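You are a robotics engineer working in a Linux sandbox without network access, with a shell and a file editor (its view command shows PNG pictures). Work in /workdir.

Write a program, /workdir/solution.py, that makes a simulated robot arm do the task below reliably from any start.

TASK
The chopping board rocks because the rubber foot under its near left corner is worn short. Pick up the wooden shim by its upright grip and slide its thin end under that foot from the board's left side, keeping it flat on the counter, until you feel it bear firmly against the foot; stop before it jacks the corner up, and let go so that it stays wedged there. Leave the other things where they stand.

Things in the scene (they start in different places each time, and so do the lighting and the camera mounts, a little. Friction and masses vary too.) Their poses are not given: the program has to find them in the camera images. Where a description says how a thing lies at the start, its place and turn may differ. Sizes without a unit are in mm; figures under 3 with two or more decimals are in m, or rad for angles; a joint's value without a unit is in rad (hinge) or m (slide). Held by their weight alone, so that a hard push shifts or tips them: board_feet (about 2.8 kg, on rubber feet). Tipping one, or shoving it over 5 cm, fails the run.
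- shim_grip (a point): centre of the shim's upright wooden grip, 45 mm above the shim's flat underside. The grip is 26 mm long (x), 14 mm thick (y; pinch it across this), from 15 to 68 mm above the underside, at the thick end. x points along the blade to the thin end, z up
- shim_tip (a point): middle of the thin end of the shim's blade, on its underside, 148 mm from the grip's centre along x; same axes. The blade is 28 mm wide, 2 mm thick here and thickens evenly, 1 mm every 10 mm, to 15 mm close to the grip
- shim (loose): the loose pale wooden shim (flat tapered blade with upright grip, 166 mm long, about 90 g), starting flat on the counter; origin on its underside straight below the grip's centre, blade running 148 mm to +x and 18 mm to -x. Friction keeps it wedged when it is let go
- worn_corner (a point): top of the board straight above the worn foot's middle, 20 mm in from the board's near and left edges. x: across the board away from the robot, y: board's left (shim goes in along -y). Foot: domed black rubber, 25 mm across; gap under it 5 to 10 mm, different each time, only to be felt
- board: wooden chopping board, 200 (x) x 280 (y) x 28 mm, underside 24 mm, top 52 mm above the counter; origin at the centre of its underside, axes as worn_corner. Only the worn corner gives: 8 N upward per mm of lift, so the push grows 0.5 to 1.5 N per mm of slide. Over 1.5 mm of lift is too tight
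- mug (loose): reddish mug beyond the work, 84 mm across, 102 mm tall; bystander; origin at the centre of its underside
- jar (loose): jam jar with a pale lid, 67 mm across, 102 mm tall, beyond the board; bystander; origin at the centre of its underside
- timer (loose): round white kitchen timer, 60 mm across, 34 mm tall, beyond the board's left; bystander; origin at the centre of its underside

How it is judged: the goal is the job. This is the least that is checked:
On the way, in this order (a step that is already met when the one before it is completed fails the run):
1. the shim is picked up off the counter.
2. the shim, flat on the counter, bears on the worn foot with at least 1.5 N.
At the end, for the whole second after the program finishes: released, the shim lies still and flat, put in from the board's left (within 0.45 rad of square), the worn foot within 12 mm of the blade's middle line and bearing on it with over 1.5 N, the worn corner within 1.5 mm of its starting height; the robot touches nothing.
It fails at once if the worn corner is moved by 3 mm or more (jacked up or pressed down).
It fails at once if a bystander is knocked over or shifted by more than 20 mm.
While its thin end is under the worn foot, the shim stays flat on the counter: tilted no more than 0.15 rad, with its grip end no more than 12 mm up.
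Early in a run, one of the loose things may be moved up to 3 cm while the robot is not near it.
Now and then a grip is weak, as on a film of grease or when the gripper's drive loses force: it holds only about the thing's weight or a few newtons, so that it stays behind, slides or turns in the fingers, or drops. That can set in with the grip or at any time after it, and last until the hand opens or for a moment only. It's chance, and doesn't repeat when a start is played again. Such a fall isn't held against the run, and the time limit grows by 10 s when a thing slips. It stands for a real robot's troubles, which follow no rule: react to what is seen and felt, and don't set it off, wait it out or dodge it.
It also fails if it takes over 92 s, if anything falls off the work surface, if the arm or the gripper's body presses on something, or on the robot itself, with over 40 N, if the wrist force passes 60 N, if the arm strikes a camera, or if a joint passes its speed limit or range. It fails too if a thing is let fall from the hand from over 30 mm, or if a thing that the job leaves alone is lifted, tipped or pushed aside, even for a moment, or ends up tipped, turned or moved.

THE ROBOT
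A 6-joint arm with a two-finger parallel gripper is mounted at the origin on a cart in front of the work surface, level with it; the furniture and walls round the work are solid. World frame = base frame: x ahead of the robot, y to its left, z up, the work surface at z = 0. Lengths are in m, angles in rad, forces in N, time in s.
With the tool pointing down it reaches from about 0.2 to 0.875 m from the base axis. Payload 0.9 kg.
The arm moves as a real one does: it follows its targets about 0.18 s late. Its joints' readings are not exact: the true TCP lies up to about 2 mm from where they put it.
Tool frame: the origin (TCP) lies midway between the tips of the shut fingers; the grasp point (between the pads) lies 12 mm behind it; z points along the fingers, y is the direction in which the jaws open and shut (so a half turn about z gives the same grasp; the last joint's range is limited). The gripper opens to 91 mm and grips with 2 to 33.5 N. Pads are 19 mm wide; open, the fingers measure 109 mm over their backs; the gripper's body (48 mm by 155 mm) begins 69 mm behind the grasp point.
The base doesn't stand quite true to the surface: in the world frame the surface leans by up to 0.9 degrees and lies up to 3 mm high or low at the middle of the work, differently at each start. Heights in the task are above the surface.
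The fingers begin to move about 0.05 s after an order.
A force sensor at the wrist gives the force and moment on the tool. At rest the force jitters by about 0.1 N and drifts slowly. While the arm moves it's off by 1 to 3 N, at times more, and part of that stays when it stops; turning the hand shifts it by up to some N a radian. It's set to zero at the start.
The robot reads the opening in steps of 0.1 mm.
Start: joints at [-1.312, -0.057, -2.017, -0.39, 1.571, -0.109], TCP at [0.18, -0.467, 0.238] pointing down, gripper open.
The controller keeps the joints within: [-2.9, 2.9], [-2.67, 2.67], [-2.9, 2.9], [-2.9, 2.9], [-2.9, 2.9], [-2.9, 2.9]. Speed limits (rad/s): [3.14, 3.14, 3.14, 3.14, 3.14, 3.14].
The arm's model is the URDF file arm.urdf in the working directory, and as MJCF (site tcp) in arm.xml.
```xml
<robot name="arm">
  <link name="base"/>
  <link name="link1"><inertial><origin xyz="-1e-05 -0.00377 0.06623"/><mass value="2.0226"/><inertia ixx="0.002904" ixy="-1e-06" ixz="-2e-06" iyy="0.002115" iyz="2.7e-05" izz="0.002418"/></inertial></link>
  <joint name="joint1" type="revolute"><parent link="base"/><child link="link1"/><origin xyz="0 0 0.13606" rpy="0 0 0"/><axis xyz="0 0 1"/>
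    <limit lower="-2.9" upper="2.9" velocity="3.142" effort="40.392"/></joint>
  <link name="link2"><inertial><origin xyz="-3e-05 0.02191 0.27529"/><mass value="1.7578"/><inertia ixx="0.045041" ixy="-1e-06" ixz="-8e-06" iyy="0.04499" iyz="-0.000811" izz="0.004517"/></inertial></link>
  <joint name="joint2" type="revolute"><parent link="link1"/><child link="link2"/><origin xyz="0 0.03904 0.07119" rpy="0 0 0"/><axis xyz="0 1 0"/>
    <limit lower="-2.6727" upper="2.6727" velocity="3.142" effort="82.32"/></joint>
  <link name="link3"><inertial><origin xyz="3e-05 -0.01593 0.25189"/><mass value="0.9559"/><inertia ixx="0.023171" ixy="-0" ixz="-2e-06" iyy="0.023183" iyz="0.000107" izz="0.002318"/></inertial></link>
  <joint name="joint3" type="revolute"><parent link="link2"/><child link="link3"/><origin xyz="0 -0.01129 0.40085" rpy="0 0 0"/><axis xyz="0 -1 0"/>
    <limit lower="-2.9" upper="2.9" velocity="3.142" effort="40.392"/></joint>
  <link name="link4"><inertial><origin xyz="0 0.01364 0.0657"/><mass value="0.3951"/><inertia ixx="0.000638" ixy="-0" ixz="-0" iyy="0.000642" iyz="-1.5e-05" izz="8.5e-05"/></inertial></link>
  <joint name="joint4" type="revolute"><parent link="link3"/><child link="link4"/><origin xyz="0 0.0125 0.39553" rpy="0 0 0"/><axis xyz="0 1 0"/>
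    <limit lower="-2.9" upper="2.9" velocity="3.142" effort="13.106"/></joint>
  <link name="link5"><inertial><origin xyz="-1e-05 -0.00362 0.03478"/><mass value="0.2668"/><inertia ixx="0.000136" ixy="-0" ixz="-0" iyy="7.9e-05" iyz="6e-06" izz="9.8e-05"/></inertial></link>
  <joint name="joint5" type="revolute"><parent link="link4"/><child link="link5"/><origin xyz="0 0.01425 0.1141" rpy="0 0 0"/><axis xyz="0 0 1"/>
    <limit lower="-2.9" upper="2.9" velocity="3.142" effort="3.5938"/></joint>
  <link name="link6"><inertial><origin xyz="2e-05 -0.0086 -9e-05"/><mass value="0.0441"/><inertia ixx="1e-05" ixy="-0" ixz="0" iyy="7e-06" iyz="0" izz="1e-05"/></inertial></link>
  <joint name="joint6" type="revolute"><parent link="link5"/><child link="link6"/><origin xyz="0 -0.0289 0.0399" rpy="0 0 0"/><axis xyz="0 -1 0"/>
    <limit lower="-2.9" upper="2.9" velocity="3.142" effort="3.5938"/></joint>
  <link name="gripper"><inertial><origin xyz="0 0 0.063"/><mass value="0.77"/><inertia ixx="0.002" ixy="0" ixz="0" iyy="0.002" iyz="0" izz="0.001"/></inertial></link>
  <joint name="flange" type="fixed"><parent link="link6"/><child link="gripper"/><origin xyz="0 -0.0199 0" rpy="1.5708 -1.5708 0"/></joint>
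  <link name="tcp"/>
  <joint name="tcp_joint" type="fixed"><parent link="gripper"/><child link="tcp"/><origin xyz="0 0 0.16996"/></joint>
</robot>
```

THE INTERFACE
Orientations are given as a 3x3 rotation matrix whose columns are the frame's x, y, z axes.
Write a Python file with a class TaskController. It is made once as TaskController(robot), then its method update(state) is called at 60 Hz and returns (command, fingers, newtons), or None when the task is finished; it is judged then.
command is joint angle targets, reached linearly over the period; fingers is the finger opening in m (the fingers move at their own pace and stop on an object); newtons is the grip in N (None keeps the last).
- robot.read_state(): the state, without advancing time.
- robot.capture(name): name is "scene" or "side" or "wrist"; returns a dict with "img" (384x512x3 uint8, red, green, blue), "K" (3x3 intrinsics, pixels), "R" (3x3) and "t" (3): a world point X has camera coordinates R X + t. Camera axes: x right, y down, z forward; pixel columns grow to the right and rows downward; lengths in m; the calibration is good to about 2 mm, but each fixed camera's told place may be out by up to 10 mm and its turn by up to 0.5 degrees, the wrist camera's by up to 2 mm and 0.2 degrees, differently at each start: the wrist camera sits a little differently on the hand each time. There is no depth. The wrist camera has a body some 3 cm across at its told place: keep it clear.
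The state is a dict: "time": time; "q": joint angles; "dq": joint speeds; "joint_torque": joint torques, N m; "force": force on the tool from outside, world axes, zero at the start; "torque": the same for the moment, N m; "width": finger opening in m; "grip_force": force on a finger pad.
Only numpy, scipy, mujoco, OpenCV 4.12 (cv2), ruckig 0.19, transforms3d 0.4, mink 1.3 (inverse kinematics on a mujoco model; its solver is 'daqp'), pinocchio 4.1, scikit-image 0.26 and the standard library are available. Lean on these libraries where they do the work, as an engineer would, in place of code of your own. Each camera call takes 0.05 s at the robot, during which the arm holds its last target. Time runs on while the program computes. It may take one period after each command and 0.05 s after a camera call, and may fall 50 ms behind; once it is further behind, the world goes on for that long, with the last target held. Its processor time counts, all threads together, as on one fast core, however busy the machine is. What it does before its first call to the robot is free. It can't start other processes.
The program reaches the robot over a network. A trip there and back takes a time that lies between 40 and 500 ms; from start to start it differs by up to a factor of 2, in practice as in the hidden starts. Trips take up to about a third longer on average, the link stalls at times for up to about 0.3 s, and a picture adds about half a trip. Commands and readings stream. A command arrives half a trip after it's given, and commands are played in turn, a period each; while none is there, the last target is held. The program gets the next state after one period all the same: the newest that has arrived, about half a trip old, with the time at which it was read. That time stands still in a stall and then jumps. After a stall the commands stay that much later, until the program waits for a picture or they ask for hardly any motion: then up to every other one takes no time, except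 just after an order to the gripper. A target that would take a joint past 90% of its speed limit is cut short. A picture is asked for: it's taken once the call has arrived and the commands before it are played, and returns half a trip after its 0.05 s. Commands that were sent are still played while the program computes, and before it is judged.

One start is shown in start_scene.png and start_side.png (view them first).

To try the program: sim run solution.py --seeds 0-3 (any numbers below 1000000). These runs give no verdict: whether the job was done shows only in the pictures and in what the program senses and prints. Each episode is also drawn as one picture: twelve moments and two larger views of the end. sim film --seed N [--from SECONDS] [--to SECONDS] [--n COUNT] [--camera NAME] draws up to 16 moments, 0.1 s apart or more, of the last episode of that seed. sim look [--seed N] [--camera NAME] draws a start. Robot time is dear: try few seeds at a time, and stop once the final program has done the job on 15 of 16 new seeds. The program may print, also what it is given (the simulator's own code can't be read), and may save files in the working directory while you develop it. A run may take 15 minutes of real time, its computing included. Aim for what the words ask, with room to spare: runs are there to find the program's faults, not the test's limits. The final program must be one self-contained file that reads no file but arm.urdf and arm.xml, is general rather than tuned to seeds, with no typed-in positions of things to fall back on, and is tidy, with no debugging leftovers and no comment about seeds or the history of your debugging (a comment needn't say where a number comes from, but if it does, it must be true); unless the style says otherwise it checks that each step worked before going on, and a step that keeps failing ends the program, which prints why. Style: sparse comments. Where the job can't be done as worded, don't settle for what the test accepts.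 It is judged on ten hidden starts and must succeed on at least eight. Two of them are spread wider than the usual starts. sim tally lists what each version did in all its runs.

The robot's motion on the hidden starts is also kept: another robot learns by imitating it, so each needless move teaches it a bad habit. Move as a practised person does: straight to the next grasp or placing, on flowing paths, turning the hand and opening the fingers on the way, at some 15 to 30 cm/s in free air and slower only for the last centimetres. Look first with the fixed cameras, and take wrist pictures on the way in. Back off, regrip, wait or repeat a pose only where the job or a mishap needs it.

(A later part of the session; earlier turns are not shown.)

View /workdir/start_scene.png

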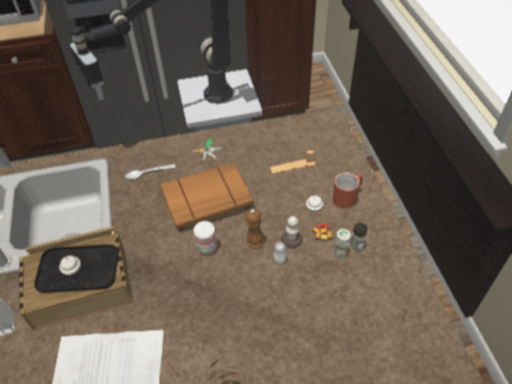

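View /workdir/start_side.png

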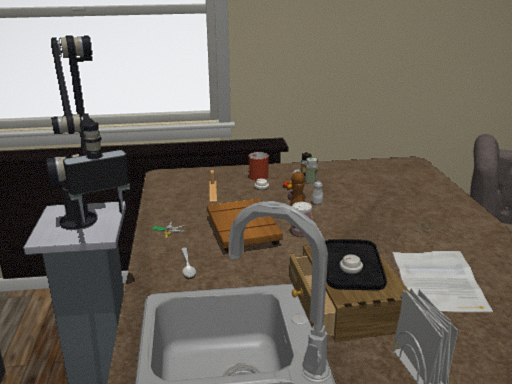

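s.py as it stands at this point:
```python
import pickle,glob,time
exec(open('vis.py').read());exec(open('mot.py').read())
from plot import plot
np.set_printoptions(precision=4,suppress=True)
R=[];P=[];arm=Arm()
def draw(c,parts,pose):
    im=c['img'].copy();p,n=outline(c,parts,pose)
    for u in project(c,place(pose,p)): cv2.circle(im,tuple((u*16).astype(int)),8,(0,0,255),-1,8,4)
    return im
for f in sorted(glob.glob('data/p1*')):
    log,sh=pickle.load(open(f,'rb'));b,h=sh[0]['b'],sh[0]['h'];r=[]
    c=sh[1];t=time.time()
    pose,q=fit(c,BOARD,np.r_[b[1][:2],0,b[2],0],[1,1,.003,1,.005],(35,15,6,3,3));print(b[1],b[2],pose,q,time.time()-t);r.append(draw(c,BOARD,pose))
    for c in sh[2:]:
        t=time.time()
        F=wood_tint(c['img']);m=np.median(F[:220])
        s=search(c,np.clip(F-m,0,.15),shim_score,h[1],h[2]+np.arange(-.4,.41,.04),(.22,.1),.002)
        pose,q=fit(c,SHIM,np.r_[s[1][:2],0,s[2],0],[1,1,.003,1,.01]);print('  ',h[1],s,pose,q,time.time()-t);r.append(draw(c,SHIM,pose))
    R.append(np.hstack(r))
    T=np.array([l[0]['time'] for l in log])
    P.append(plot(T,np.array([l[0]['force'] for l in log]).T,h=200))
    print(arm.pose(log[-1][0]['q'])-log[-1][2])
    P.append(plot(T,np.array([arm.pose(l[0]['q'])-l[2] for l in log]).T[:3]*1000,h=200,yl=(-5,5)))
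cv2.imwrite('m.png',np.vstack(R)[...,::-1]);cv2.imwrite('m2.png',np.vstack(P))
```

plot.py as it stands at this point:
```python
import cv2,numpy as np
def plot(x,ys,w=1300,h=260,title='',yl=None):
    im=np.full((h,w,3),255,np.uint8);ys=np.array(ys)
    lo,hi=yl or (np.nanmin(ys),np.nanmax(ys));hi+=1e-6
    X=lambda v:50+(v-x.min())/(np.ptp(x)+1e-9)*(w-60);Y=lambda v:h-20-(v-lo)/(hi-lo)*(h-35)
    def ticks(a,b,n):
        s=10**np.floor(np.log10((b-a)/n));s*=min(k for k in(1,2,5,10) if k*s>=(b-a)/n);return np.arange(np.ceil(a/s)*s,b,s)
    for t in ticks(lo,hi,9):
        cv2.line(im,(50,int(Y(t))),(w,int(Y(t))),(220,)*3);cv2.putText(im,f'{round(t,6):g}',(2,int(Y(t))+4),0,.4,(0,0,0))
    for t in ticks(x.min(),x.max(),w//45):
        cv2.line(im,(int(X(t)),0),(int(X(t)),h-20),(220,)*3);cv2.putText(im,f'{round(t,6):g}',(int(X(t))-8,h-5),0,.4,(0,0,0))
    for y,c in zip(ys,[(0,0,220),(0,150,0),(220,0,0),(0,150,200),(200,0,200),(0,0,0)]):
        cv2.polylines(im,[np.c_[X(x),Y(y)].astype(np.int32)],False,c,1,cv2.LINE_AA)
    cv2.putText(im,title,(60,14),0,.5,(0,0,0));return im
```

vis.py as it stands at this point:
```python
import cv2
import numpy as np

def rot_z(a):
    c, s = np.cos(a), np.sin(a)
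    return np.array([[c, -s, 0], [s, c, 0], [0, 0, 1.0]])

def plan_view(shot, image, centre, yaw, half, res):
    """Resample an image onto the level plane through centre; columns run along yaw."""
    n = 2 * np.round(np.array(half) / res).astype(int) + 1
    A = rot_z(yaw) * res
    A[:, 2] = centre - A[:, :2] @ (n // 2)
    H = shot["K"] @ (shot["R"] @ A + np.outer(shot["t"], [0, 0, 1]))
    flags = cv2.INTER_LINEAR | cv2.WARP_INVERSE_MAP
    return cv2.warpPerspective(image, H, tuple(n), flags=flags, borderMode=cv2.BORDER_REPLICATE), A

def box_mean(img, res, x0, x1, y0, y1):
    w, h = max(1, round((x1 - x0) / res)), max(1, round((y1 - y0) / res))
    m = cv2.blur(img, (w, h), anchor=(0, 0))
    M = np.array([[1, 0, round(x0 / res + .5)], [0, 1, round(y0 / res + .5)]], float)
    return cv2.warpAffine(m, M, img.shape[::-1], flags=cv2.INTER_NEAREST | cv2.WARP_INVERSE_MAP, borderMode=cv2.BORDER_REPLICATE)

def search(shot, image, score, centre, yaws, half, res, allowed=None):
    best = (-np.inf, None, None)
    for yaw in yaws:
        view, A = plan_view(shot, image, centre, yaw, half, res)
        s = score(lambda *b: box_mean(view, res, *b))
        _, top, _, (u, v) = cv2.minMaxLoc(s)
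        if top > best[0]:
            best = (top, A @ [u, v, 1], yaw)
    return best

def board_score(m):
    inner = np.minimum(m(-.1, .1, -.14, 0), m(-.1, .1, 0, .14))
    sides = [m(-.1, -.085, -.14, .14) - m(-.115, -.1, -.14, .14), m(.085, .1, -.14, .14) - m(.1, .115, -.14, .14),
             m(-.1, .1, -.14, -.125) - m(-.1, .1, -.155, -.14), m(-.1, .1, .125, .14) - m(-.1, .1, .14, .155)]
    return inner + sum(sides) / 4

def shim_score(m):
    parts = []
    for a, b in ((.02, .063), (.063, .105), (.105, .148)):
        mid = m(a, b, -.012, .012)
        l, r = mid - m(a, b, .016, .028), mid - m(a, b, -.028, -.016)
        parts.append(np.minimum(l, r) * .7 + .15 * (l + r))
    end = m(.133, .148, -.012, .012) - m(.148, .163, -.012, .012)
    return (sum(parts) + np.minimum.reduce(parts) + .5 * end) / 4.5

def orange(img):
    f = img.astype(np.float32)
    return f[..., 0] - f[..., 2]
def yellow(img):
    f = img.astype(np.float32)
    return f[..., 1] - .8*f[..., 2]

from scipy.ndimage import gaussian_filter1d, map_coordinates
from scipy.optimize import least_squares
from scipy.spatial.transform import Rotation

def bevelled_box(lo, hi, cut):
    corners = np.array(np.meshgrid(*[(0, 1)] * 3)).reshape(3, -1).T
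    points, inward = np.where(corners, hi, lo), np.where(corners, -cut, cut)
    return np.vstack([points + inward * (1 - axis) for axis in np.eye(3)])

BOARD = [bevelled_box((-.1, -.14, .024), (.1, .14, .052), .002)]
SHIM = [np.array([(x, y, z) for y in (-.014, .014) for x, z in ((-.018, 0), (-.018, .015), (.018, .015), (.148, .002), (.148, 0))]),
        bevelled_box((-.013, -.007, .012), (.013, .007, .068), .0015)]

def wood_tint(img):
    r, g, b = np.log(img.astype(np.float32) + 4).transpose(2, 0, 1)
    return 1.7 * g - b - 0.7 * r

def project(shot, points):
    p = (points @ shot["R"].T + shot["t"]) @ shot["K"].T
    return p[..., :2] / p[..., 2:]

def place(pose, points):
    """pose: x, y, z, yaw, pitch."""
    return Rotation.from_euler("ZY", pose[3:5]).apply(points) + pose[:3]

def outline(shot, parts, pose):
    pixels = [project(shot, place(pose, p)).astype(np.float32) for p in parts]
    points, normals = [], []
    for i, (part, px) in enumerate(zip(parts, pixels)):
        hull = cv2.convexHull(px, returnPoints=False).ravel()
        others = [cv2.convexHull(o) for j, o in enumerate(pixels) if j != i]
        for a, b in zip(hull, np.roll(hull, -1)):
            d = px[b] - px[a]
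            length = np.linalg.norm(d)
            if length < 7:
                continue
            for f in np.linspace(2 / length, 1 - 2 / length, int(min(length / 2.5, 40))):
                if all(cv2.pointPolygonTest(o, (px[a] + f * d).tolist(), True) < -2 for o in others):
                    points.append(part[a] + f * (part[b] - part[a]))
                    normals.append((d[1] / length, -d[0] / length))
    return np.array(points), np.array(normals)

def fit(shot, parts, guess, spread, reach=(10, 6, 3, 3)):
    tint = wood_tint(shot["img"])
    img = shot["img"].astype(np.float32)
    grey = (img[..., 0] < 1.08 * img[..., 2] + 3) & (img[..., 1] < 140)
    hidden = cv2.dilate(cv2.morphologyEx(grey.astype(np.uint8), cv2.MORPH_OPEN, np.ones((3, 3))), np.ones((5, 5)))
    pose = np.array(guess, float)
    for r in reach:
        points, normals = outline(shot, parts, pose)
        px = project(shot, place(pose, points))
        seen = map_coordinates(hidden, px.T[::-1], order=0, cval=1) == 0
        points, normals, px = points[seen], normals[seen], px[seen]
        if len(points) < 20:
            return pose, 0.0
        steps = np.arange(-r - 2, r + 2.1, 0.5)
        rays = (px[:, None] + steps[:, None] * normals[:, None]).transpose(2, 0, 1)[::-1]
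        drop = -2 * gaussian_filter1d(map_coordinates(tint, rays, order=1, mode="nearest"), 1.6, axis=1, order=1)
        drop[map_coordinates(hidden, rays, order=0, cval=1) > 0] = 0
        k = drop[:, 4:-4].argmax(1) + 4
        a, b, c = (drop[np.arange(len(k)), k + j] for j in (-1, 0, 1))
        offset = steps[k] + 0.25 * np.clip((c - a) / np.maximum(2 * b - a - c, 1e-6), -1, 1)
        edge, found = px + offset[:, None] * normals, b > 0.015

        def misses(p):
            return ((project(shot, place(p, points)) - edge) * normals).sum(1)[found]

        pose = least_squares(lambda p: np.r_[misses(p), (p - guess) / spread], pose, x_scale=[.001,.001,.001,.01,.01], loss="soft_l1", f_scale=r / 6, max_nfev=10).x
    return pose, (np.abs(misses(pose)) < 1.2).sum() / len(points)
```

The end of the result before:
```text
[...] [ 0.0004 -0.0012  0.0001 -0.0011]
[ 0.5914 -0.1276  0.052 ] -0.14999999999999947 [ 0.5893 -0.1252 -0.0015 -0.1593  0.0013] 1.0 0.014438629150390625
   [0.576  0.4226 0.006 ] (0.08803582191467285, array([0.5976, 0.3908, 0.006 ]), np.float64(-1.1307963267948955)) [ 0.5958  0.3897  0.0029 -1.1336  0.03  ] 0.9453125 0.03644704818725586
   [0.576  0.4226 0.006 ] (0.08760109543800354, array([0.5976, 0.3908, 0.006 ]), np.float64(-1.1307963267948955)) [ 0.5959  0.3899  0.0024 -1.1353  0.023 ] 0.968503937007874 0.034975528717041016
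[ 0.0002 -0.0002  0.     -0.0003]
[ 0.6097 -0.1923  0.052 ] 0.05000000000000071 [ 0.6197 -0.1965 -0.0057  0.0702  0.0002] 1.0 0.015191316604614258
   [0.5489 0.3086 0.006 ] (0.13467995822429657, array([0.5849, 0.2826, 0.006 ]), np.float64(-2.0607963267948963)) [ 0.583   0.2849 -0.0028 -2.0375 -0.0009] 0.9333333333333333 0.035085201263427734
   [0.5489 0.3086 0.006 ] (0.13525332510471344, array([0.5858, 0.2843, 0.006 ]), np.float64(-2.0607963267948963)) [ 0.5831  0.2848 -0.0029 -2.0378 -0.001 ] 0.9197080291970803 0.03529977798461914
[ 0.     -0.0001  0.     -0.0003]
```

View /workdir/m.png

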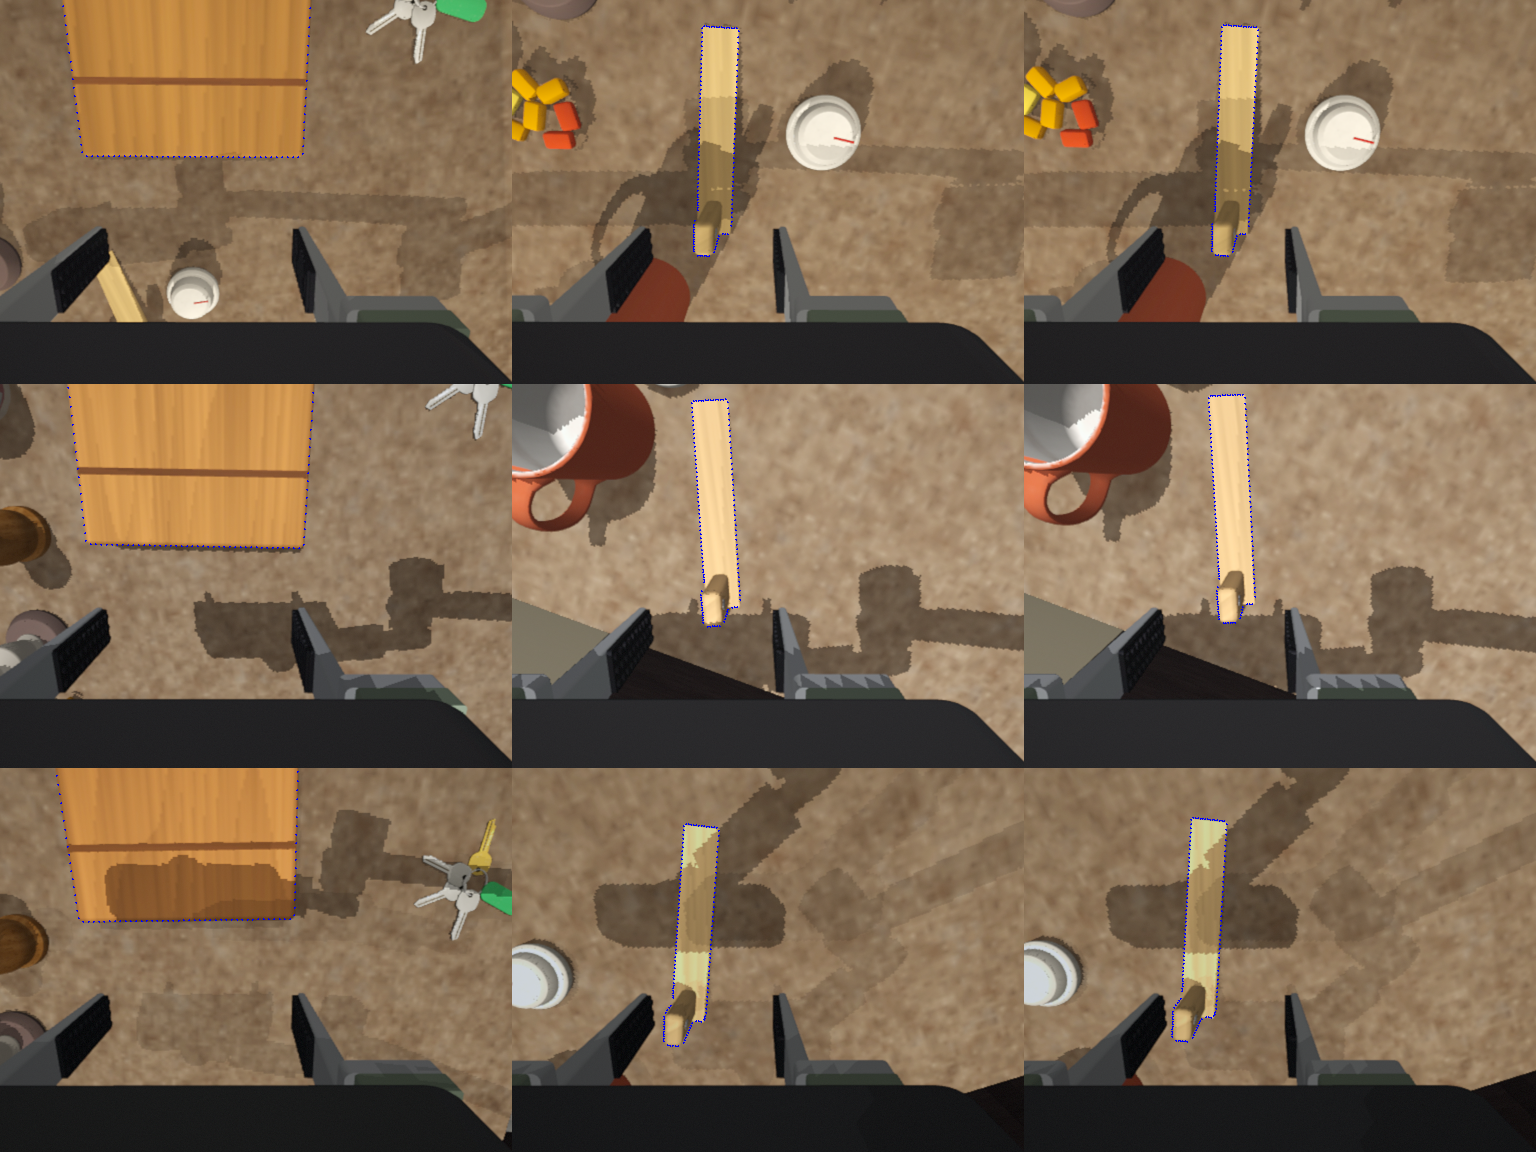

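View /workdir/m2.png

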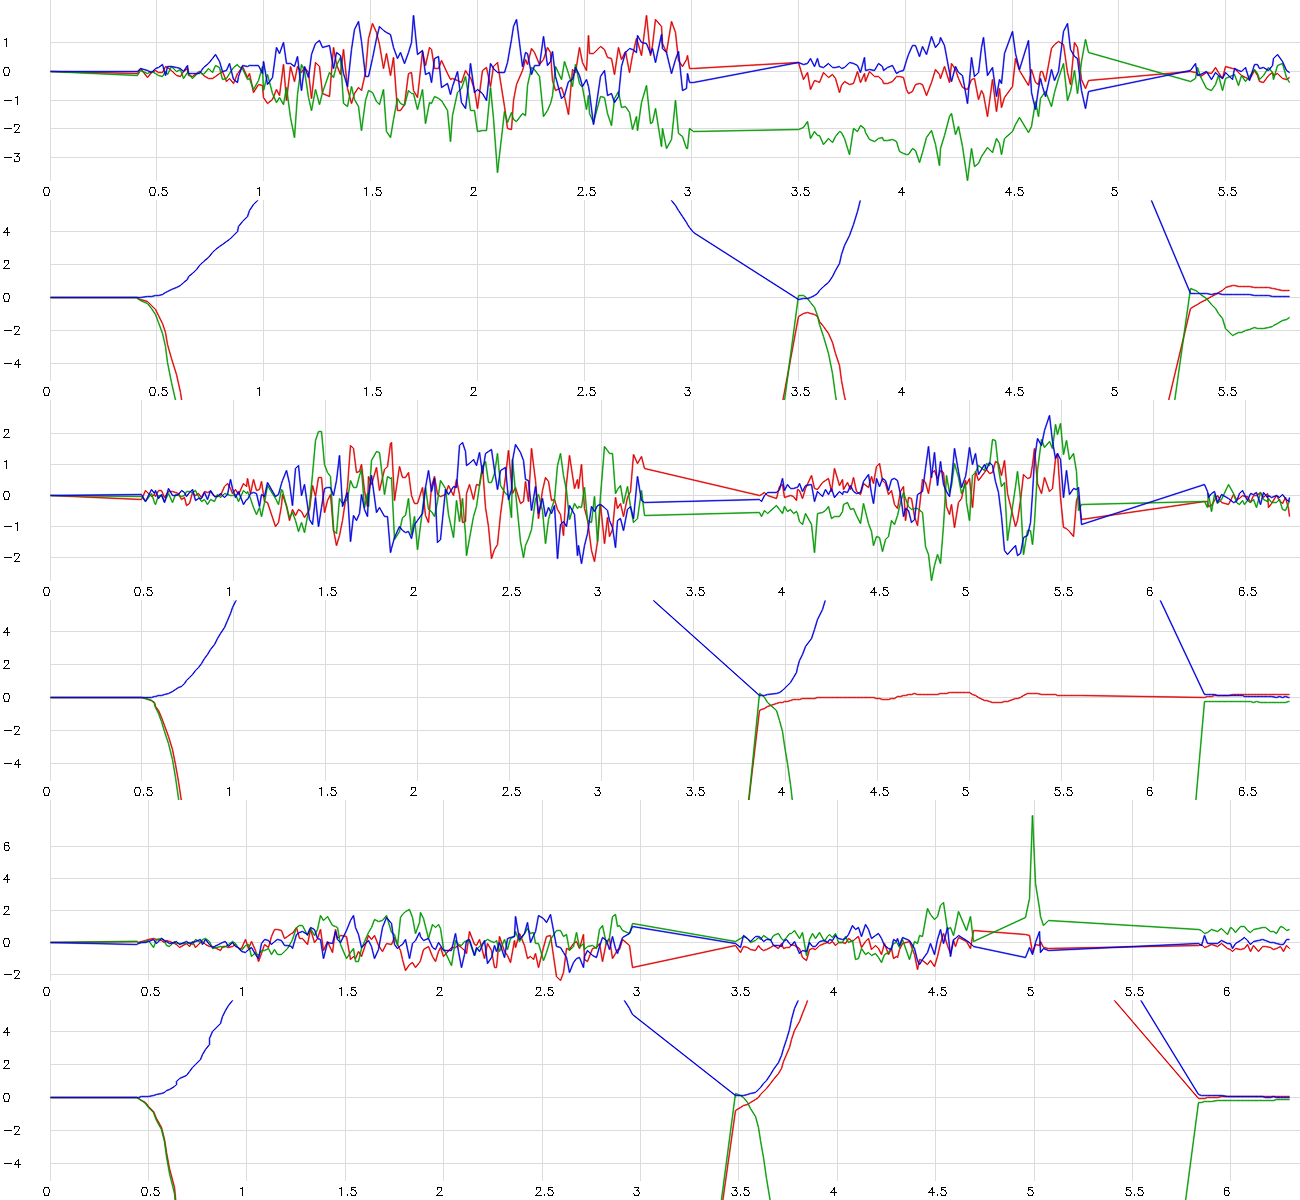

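```bash
cd /workdir; cat > s2.py <<'E'
import pickle,glob,time
exec(open('vis.py').read())
R=[]
for f,sp,bp in zip(sorted(glob.glob('data/p1*')),([0.6639,0.2559,0.0032,-1.3764,0],[0.5958,0.3897,0.0029,-1.1336,0],[0.583,0.2849,-0.0028,-2.0375,0]),([ 0.5366,-0.1284,0.0006,-0.1484,0],[ 0.5893,-0.1252,-0.0015,-0.1593,0],[ 0.6197,-0.1965,-0.0057,0.0702,0])):
    log,sh=pickle.load(open(f,'rb'));c=sh[0]
    print(c['K'],-c['R'].T@c['t'])
    im=cv2.resize(c['img'],None,fx=4,fy=4,interpolation=cv2.INTER_CUBIC)
    for parts,pose in((SHIM,np.array(sp)),(BOARD,np.array(bp))):
        for p in parts:
            cv2.polylines(im,[cv2.convexHull(((project(c,place(pose,p))+.5)*4).astype(np.int32))],True,(0,0,255))
    R.append(im[520:950,560:1600])
cv2.imwrite('m.png',np.vstack(R)[...,::-1])
E
python s2.py
```

View /workdir/m.png

```text
[[516.03609509   0.         261.48021784]
 [  0.         516.03609509 191.1908116 ]
 [  0.           0.           1.        ]] [ 1.76125396 -0.23555537  1.41669893]
[[516.03609509   0.         261.48021784]
 [  0.         516.03609509 191.1908116 ]
 [  0.           0.           1.        ]] [ 1.78942346 -0.22282708  1.42648773]
[[516.03609509   0.         261.48021784]
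 [  0.         516.03609509 191.1908116 ]
 [  0.           0.           1.        ]] [ 1.76195214 -0.20951552  1.3993244 ]
```

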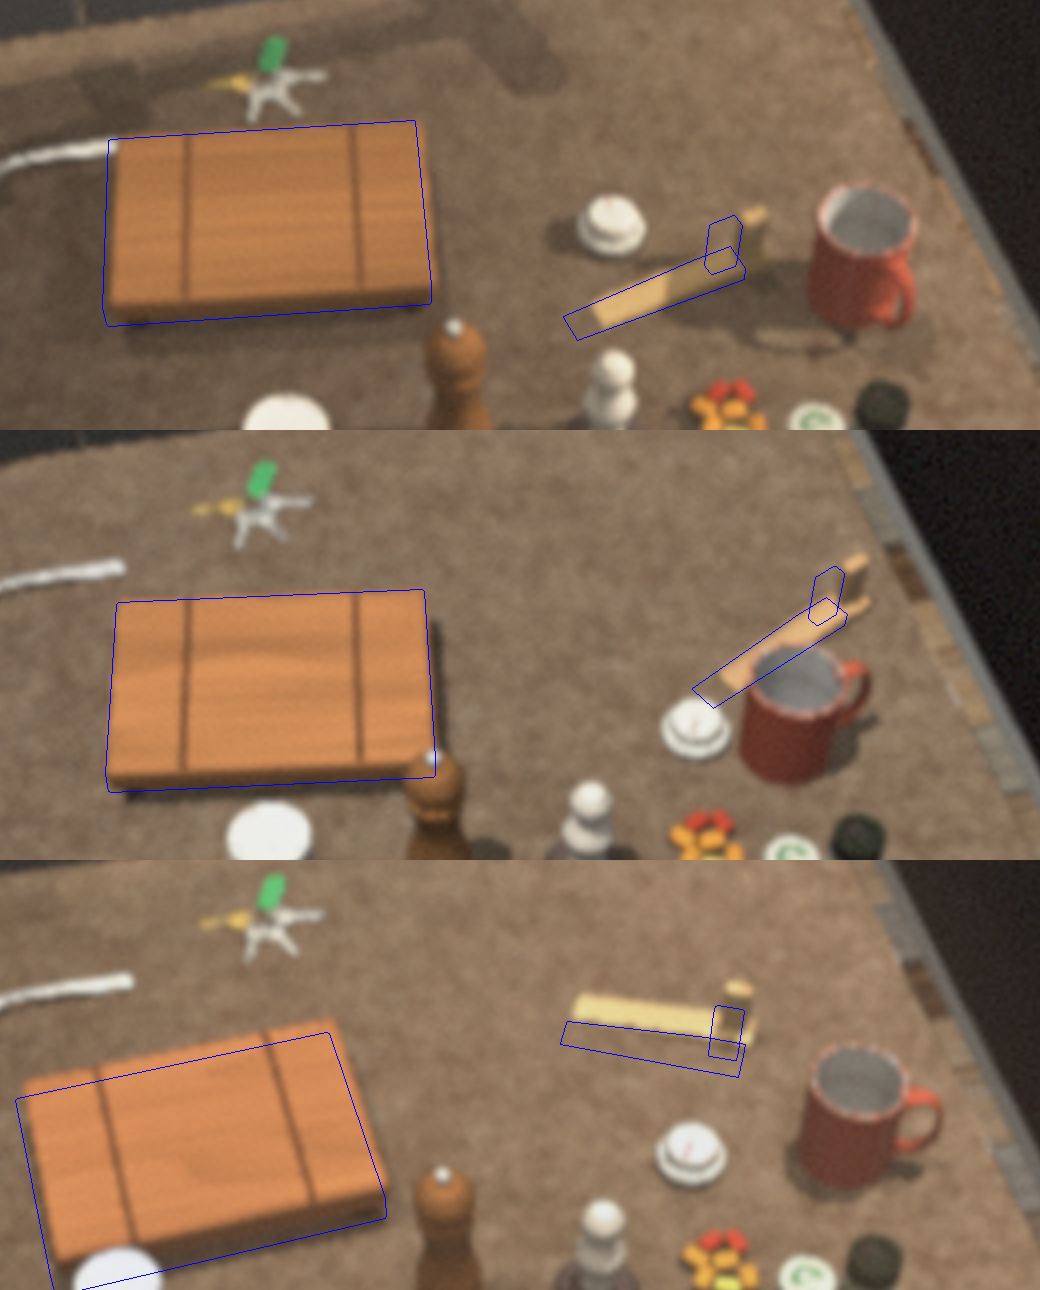

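```bash
cd /workdir; cat > p2.py <<'E'
import pickle,time
cv2.setNumThreads(1)
class TaskController:
    def __init__(s,r):
        s.r=r;s.arm=Arm();s.g=s.run();s.log=[];s.shots=[];s.w=.091;s.f=30;s.ph=''
    def update(s,st):
        s.st=st
        try: next(s.g)
        except StopIteration:
            f=f'data/p2_{time.time():.2f}.pkl';print(f);pickle.dump((s.log,s.shots),open(f,'wb'));return None
        s.log.append((st,s.q.copy(),s.pose.copy(),s.ph))
        return s.q,s.w,s.f
    def go(s,p):
        s.pose=np.array(p);s.q=s.arm.solve(s.pose,s.q)
    def move(s,pts,v):
        for p in path([s.pose]+pts,v):
            s.go(p);yield
    def wait(s,t):
        for i in range(int(t*60)): yield
    def cap(s,n):
        c=s.r.capture(n);c['name']=n;c['st']=s.r.read_state();s.shots.append(c);return c
    def F(s,n=6): return np.mean([l[0]['force'] for l in s.log[-n:]],0)
    def run(s):
        s.q=s.st['q'].copy();s.pose=s.arm.pose(s.q)
        c=s.cap('scene')
        b=search(c,orange(c['img']),board_score,np.array([.55,0,.052]),np.arange(-.7,.71,.05),(.4,.5),.005)
        h=search(c,yellow(c['img']),shim_score,b[1]*[1,1,0]+[0,.37,.006],np.arange(-1,1.01,.07)-np.pi/2,(.35,.35),.004)
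        p=b[1]+rot_z(b[2])@[-.02,.16,0];p[2]=.19
        yield from s.move([np.r_[p,b[2]-np.pi/2]],.3)
        c=s.cap('wrist')
        B,q=fit(c,BOARD,np.r_[b[1][:2],0,b[2],0],[1,1,.003,1,.005],(35,15,6,3,3));print(B,q)
        p=h[1]+rot_z(h[2])@[.045,0,0];p[2]=.14
        yield from s.move([np.r_[p,h[2]]],.3)
        c=s.cap('wrist')
        F=wood_tint(c['img']);m=np.median(F[:220])
        k=search(c,np.clip(F-m,0,.15),shim_score,h[1],h[2]+np.arange(-.4,.41,.04),(.22,.1),.002)
        S,q=fit(c,SHIM,np.r_[k[1][:2],0,k[2],0],[1,1,.003,1,.01]);print(S,q)
        s.w=.045;s.ph='grasp'
        G=S[:4]+[0,0,.033,0]
        yield from s.move([G+[0,0,.07,0],G+[0,0,.04,0],G],.2)
        yield from s.wait(.1)
        s.w=0
        yield from s.wait(1.2)
        s.cap('wrist');s.ph='lift'
        yield from s.move([G+[0,0,.027,0]],.15)
        s.cap('wrist')
        yield from s.wait(.4)
        foot=place(B,np.array([-.08,.12,0]));yaw=B[3]-np.pi/2;d=np.r_[rot_z(yaw)[:,0],0]
        E=np.r_[foot[:2],G[2],yaw]-d*.148
        s.ph='carry'
        yield from s.move([E-d*.05+[0,0,.027,0],E-d*.03+[0,0,.027,0],E-d*.025+[0,0,.008,0]],.2)
        s.cap('wrist')
        yield from s.wait(.4)
        F0=s.F(15);s.ph='down'
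        while s.F(4)[2]-F0[2]<2.5 and s.pose[2]>G[2]-.01:
            s.go(s.pose-[0,0,.004*DT,0]);yield
        yield from s.wait(1)
        s.cap('wrist');s.ph='slide'
        P=[]
        while (s.pose-E)@d<.095:
            x=(s.pose-E)@d
            v=.02 if x<.015 else .005
            f=s.F(10)-F0
            s.go(s.pose+d*v*DT+[0,0,np.clip((f[2]-3)*.0002,-.001,.001)*DT,0]);yield
            P.append(-f@d[:3])
            if x>.026 and P[-1]-np.median(P[-200:-60])>3.5:break
        s.ph='hold';print(x)
        yield from s.wait(1.2)
        s.cap('wrist')
        s.w=.04;s.ph='open'
        yield from s.wait(1)
        s.cap('wrist')
        yield from s.move([s.pose+[0,0,.07,0]],.2)
        s.cap('wrist')
        s.shots[0].update(E=E,d=d,G=G,B=B,S=S)
E
cat vis.py mot.py p2.py > t.py; sim run t.py --seeds 0-1
cat > s.py <<'E'
import pickle,glob,time,sys
exec(open('vis.py').read());exec(open('mot.py').read())
from plot import plot
arm=Arm()
for n,f in enumerate(sorted(glob.glob('data/p2*'))[-2:]):
    log,sh=pickle.load(open(f,'rb'));E,d=sh[0]['E'],sh[0]['d'];log=[l for l in log if l[3]]
    T=np.array([l[0]['time'] for l in log]);Rm=rot_z(E[3])
    X=np.array([arm.pose(l[0]['q']) for l in log]);C=np.array([l[2] for l in log])
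    P=[plot(T,(np.array([l[0]['force'] for l in log])@Rm).T,title='F along,lat,z',h=350),plot(T,(np.array([l[0]['torque'] for l in log])@Rm).T,title='M'),
      plot(T,[(X-E)@d*1e3,(C-E)@d*1e3],yl=(-30,90),title='s'),plot(T,[(X-E)[:,2]*1e3,(C-E)[:,2]*1e3],yl=(-6,6),title='z'),
      plot(T,[[l[0]['width']*1e3 for l in log],[l[0]['grip_force'] for l in log]],h=160)]
    cv2.imwrite(f'm{n}.png',np.vstack(P))
    I=[c['img'] for c in sh[3:]]
    cv2.imwrite(f'i{n}.png',np.vstack([np.hstack(I[:3]),np.hstack(I[4:7])])[...,::-1])
E
python s.py
```

View /workdir/m0.png

View /workdir/m1.png

View /workdir/i0.png

```text
seed 0: ran (39.4 s, 0.07 s of it while the program computed)
  peaks (forces smoothed over 0.04 s; joint_speed as a share of its limit): {'wrist_N': 9.08, 'joint_speed': 0.3}
  printed:
    [ 6.04046051e-01 -1.22654352e-01 -1.38895881e-03 -1.86459605e-01
     -4.50041346e-04] 1.0
    [ 5.56412437e-01  2.65090199e-01  2.43511240e-03 -1.55116733e+00
      4.74157693e-04] 0.9285714285714286
    0.08416666666665884
    data/p2_1799217247.87.pkl
seed 1: ran (35.27 s, 0.07 s of it while the program computed)
  peaks (forces smoothed over 0.04 s; joint_speed as a share of its limit): {'wrist_N': 12.14, 'joint_speed': 0.27}
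  printed:
    [ 0.53178536 -0.12390157 -0.00353209  0.18435619  0.00054837] 1.0
    [ 5.84734463e-01  3.25921763e-01  1.46224384e-03 -1.54128108e+00
      2.07800528e-02] 0.9603174603174603
    0.06308333333333281
    data/p2_1799217244.65.pkl
seed 0 drawn, picture: /workdir/pics/film_6_0.png
seed 1 drawn, picture: /workdir/pics/film_6_1.png
2 run
```

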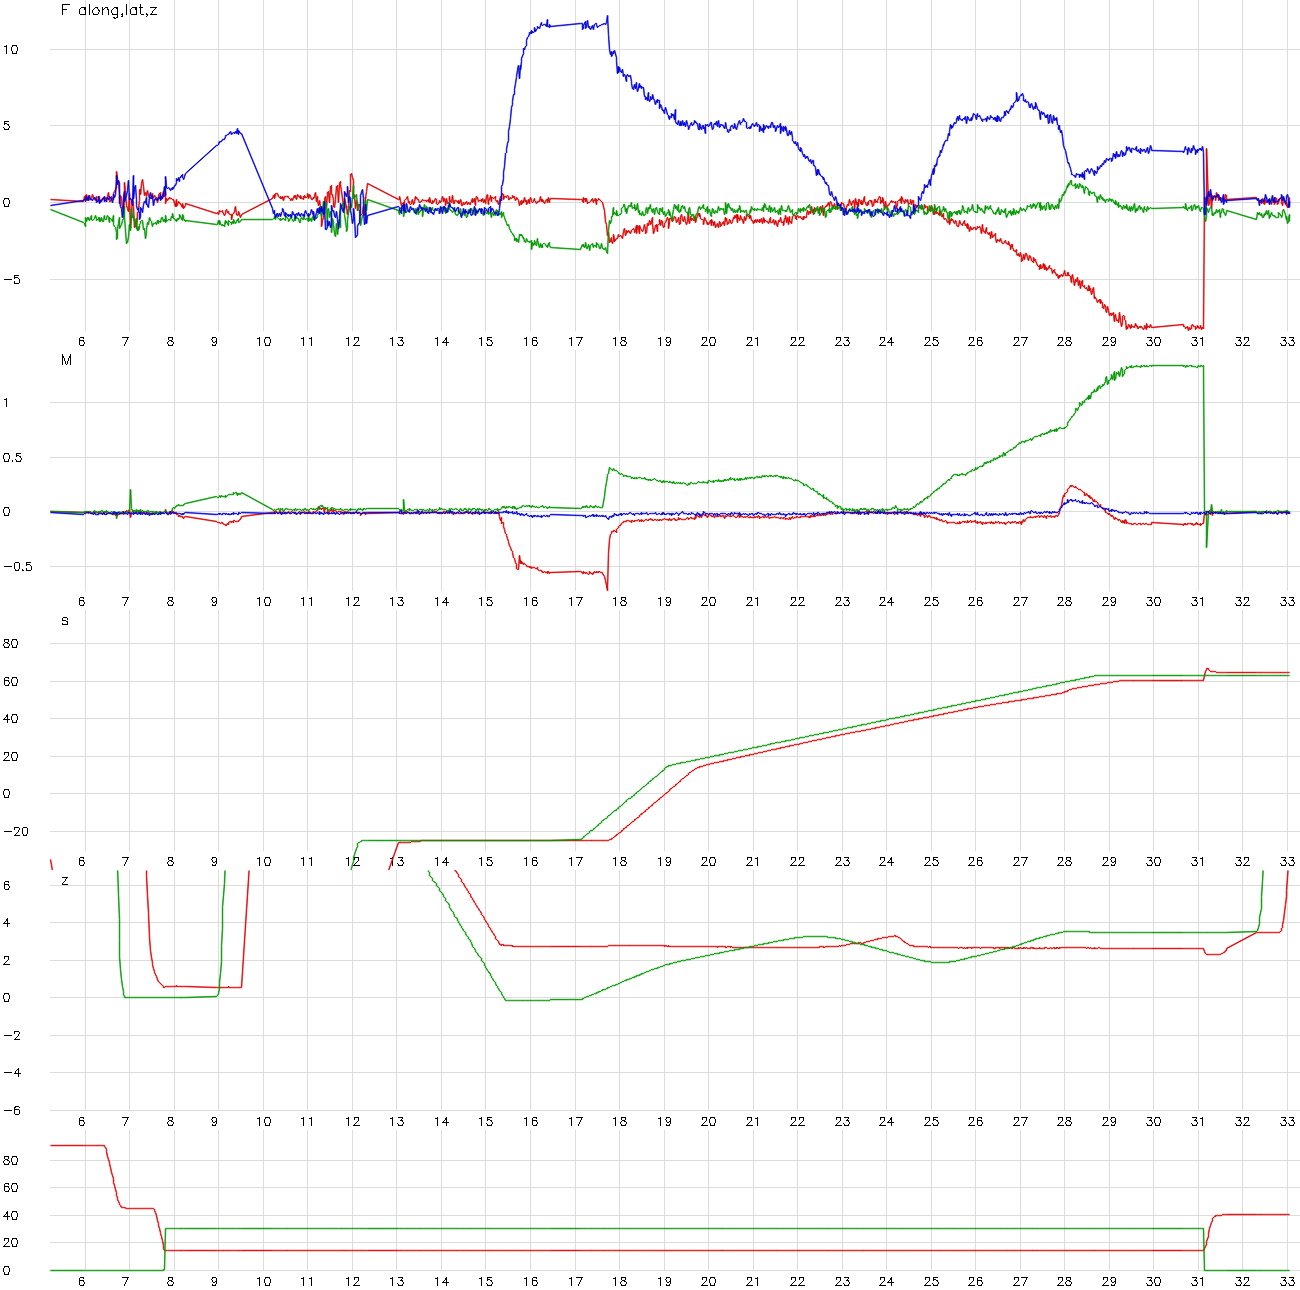

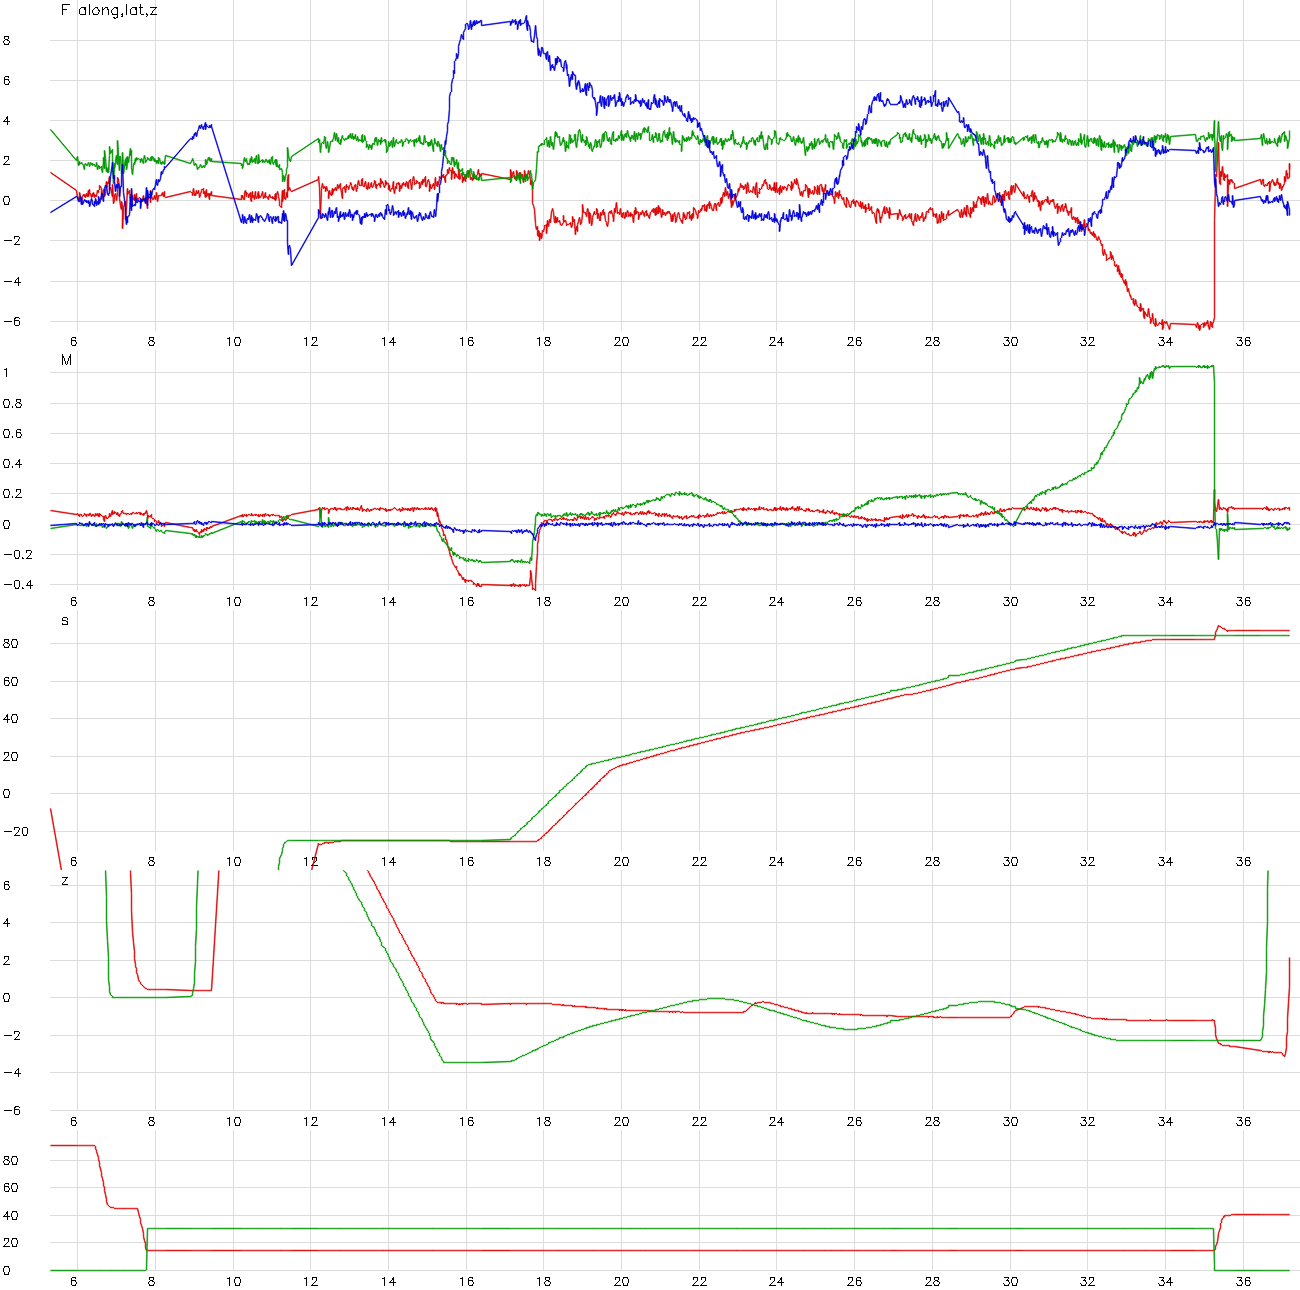

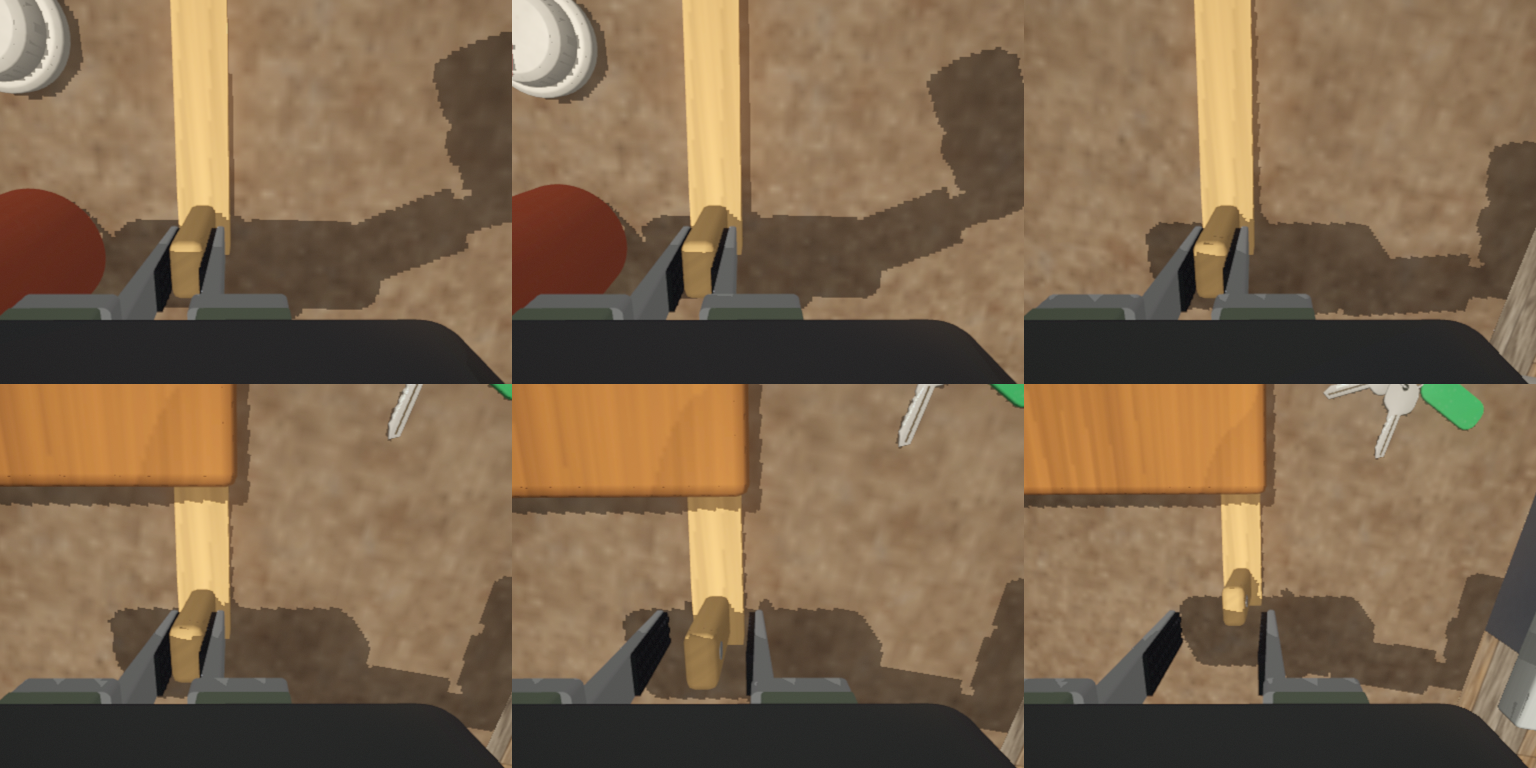

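```bash
cd /workdir; python - <<'E'
s=open('vis.py').read()
s=s.replace("reach=(10, 6, 3, 3)):","reach=(10, 6, 3, 3), board=None):").replace("    pose = np.array(guess, float)\n","""    if board is not None:
        cv2.fillConvexPoly(hidden, cv2.convexHull(project(shot, place(board, BOARD[0])).astype(np.int32)), 1)
    pose = np.array(guess, float)
""")
open('vis.py','w').write(s)
E
cat > s3.py <<'E'
import pickle,glob,time,sys
exec(open('vis.py').read());exec(open('mot.py').read())
np.set_printoptions(precision=1,suppress=True,linewidth=150)
arm=Arm();R=[]
def draw(c,parts,pose):
    im=c['img'].copy();p,n=outline(c,parts,pose)
    for u in project(c,place(pose,p)): cv2.circle(im,tuple((u*16).astype(int)),8,(0,0,255),-1,8,4)
    return im[:330,100:300]
for n,f in enumerate(sorted(glob.glob('data/p2*'))[-2:]):
    log,sh=pickle.load(open(f,'rb'));E,d,B=sh[0]['E'],sh[0]['d'],sh[0]['B'];r=[]
    c=sh[1];Rc=c['R'];
    for i,c in enumerate(sh[3:]):
        p,Rt=arm.frame(c['st']['q']);X=arm.pose(c['st']['q'])
        if i==0: off=Rt.T@(-c['R'].T@c['t']-p);RR=Rt.T@c['R'].T
        Rt=c['R'].T@RR.T;p=-c['R'].T@c['t']-Rt@off;X=np.r_[p,np.arctan2(Rt[1,0],Rt[0,0])]
        g=np.r_[X-[0,0,.033,0],0] if i<6 else S
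        S,q=fit(c,SHIM,g,[.01,.01,.005,.05,.02],board=B)
        print(i,'inhand',rot_z(X[3]).T@(S[:3]-p)*1e3,(np.r_[S[3]-X[3],S[4]])*1e3,round(q,2),'lane',rot_z(E[3]).T@(S[:3]-E[:3])*1e3,'tcp',rot_z(E[3]).T@(p-E[:3])*1e3)
        if i>3:
            B2,q=fit(c,BOARD,B,[1,1,.003,1,.005]);print('    foot',rot_z(E[3]).T@(place(B2,np.array([-.08,.12,0]))-place(B,np.array([-.08,.12,0])))*1e3,q)
        r.append(draw(c,SHIM,S))
    R.append(np.hstack(r))
cv2.imwrite('m.png',np.vstack(R)[...,::-1])
E
python s3.py
```

View /workdir/m.png

```text
0 inhand [  0.   0. -33.] [0. 0.] 0.0 lane [-164.7  214.9  -32.4] tcp [-164.7  214.9    0.6]
1 inhand [  2.9  -0.  -31.8] [ 1.9 11.1] 0.99 lane [-160.4  212.6  -12.4] tcp [-163.3  213.1   19.4]
2 inhand [  2.9   0.2 -32.1] [1.2 4.3] 0.99 lane [-24.2   3.6 -17.9] tcp [-27.2   3.4  14.2]
3 inhand [  2.8   0.3 -32.2] [0.8 7.3] 0.96 lane [-22.2   3.1 -29.5] tcp [-25.1   2.8   2.7]
4 inhand [  2.    0.  -31.5] [ 3.1 30.7] 0.98 lane [ 62.6  -0.7 -28.9] tcp [60.6 -0.7  2.6]
    foot [0.8 0.5 0. ] 0.896551724137931
5 inhand [ -4.2  -0.3 -36.1] [12.4 20.5] 0.82 lane [ 60.6  -0.4 -32.7] tcp [64.7 -0.2  3.4]
    foot [ 0.9  0.4 -0. ] 0.9259259259259259
6 inhand [ -2.1  -1.9 -94.8] [10.3 31.3] 0.92 lane [ 62.7  -1.1 -26.8] tcp [64.8  0.8 67.9]
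    foot [ 0.7  0.8 -0. ] 1.0
0 inhand [  2.6  -1.3 -30.4] [ 1.7 -2.6] 0.98 lane [-101.5  -39.2  -30. ] tcp [-104.4  -38.4    0.4]
1 inhand [  2.8  -1.4 -31.1] [  0.7 -15.6] 0.96 lane [-100.5  -40.5  -10.7] tcp [-103.6  -39.8   20.4]
2 inhand [  2.5  -1.2 -31.1] [  1.6 -10.7] 0.95 lane [-24.1  -0.4 -16.9] tcp [-26.6   0.8  14.2]
3 inhand [  2.5  -1.2 -30.6] [ 1.  -5.2] 1.0 lane [-23.    0.7 -30.9] tcp [-25.5   1.9  -0.3]
4 inhand [  2.3  -1.4 -30.2] [2.7 2.2] 0.93 lane [ 84.4  -0.9 -31.4] tcp [82.2  0.5 -1.2]
    foot [-0.1  0.1  0.3] 0.9375
5 inhand [ -7.9  -0.3 -35.1] [12.9  9.5] 0.7 lane [ 79.1  -0.2 -37.7] tcp [87.   0.1 -2.6]
    foot [-0.2  0.1  0.3] 0.9393939393939394
6 inhand [ -4.4  -0.7 -95.5] [15.5 27.7] 0.89 lane [ 80.7  -0.6 -35.7] tcp [85.1  0.1 59.8]
    foot [-0.   0.2  0. ] 0.975609756097561
```

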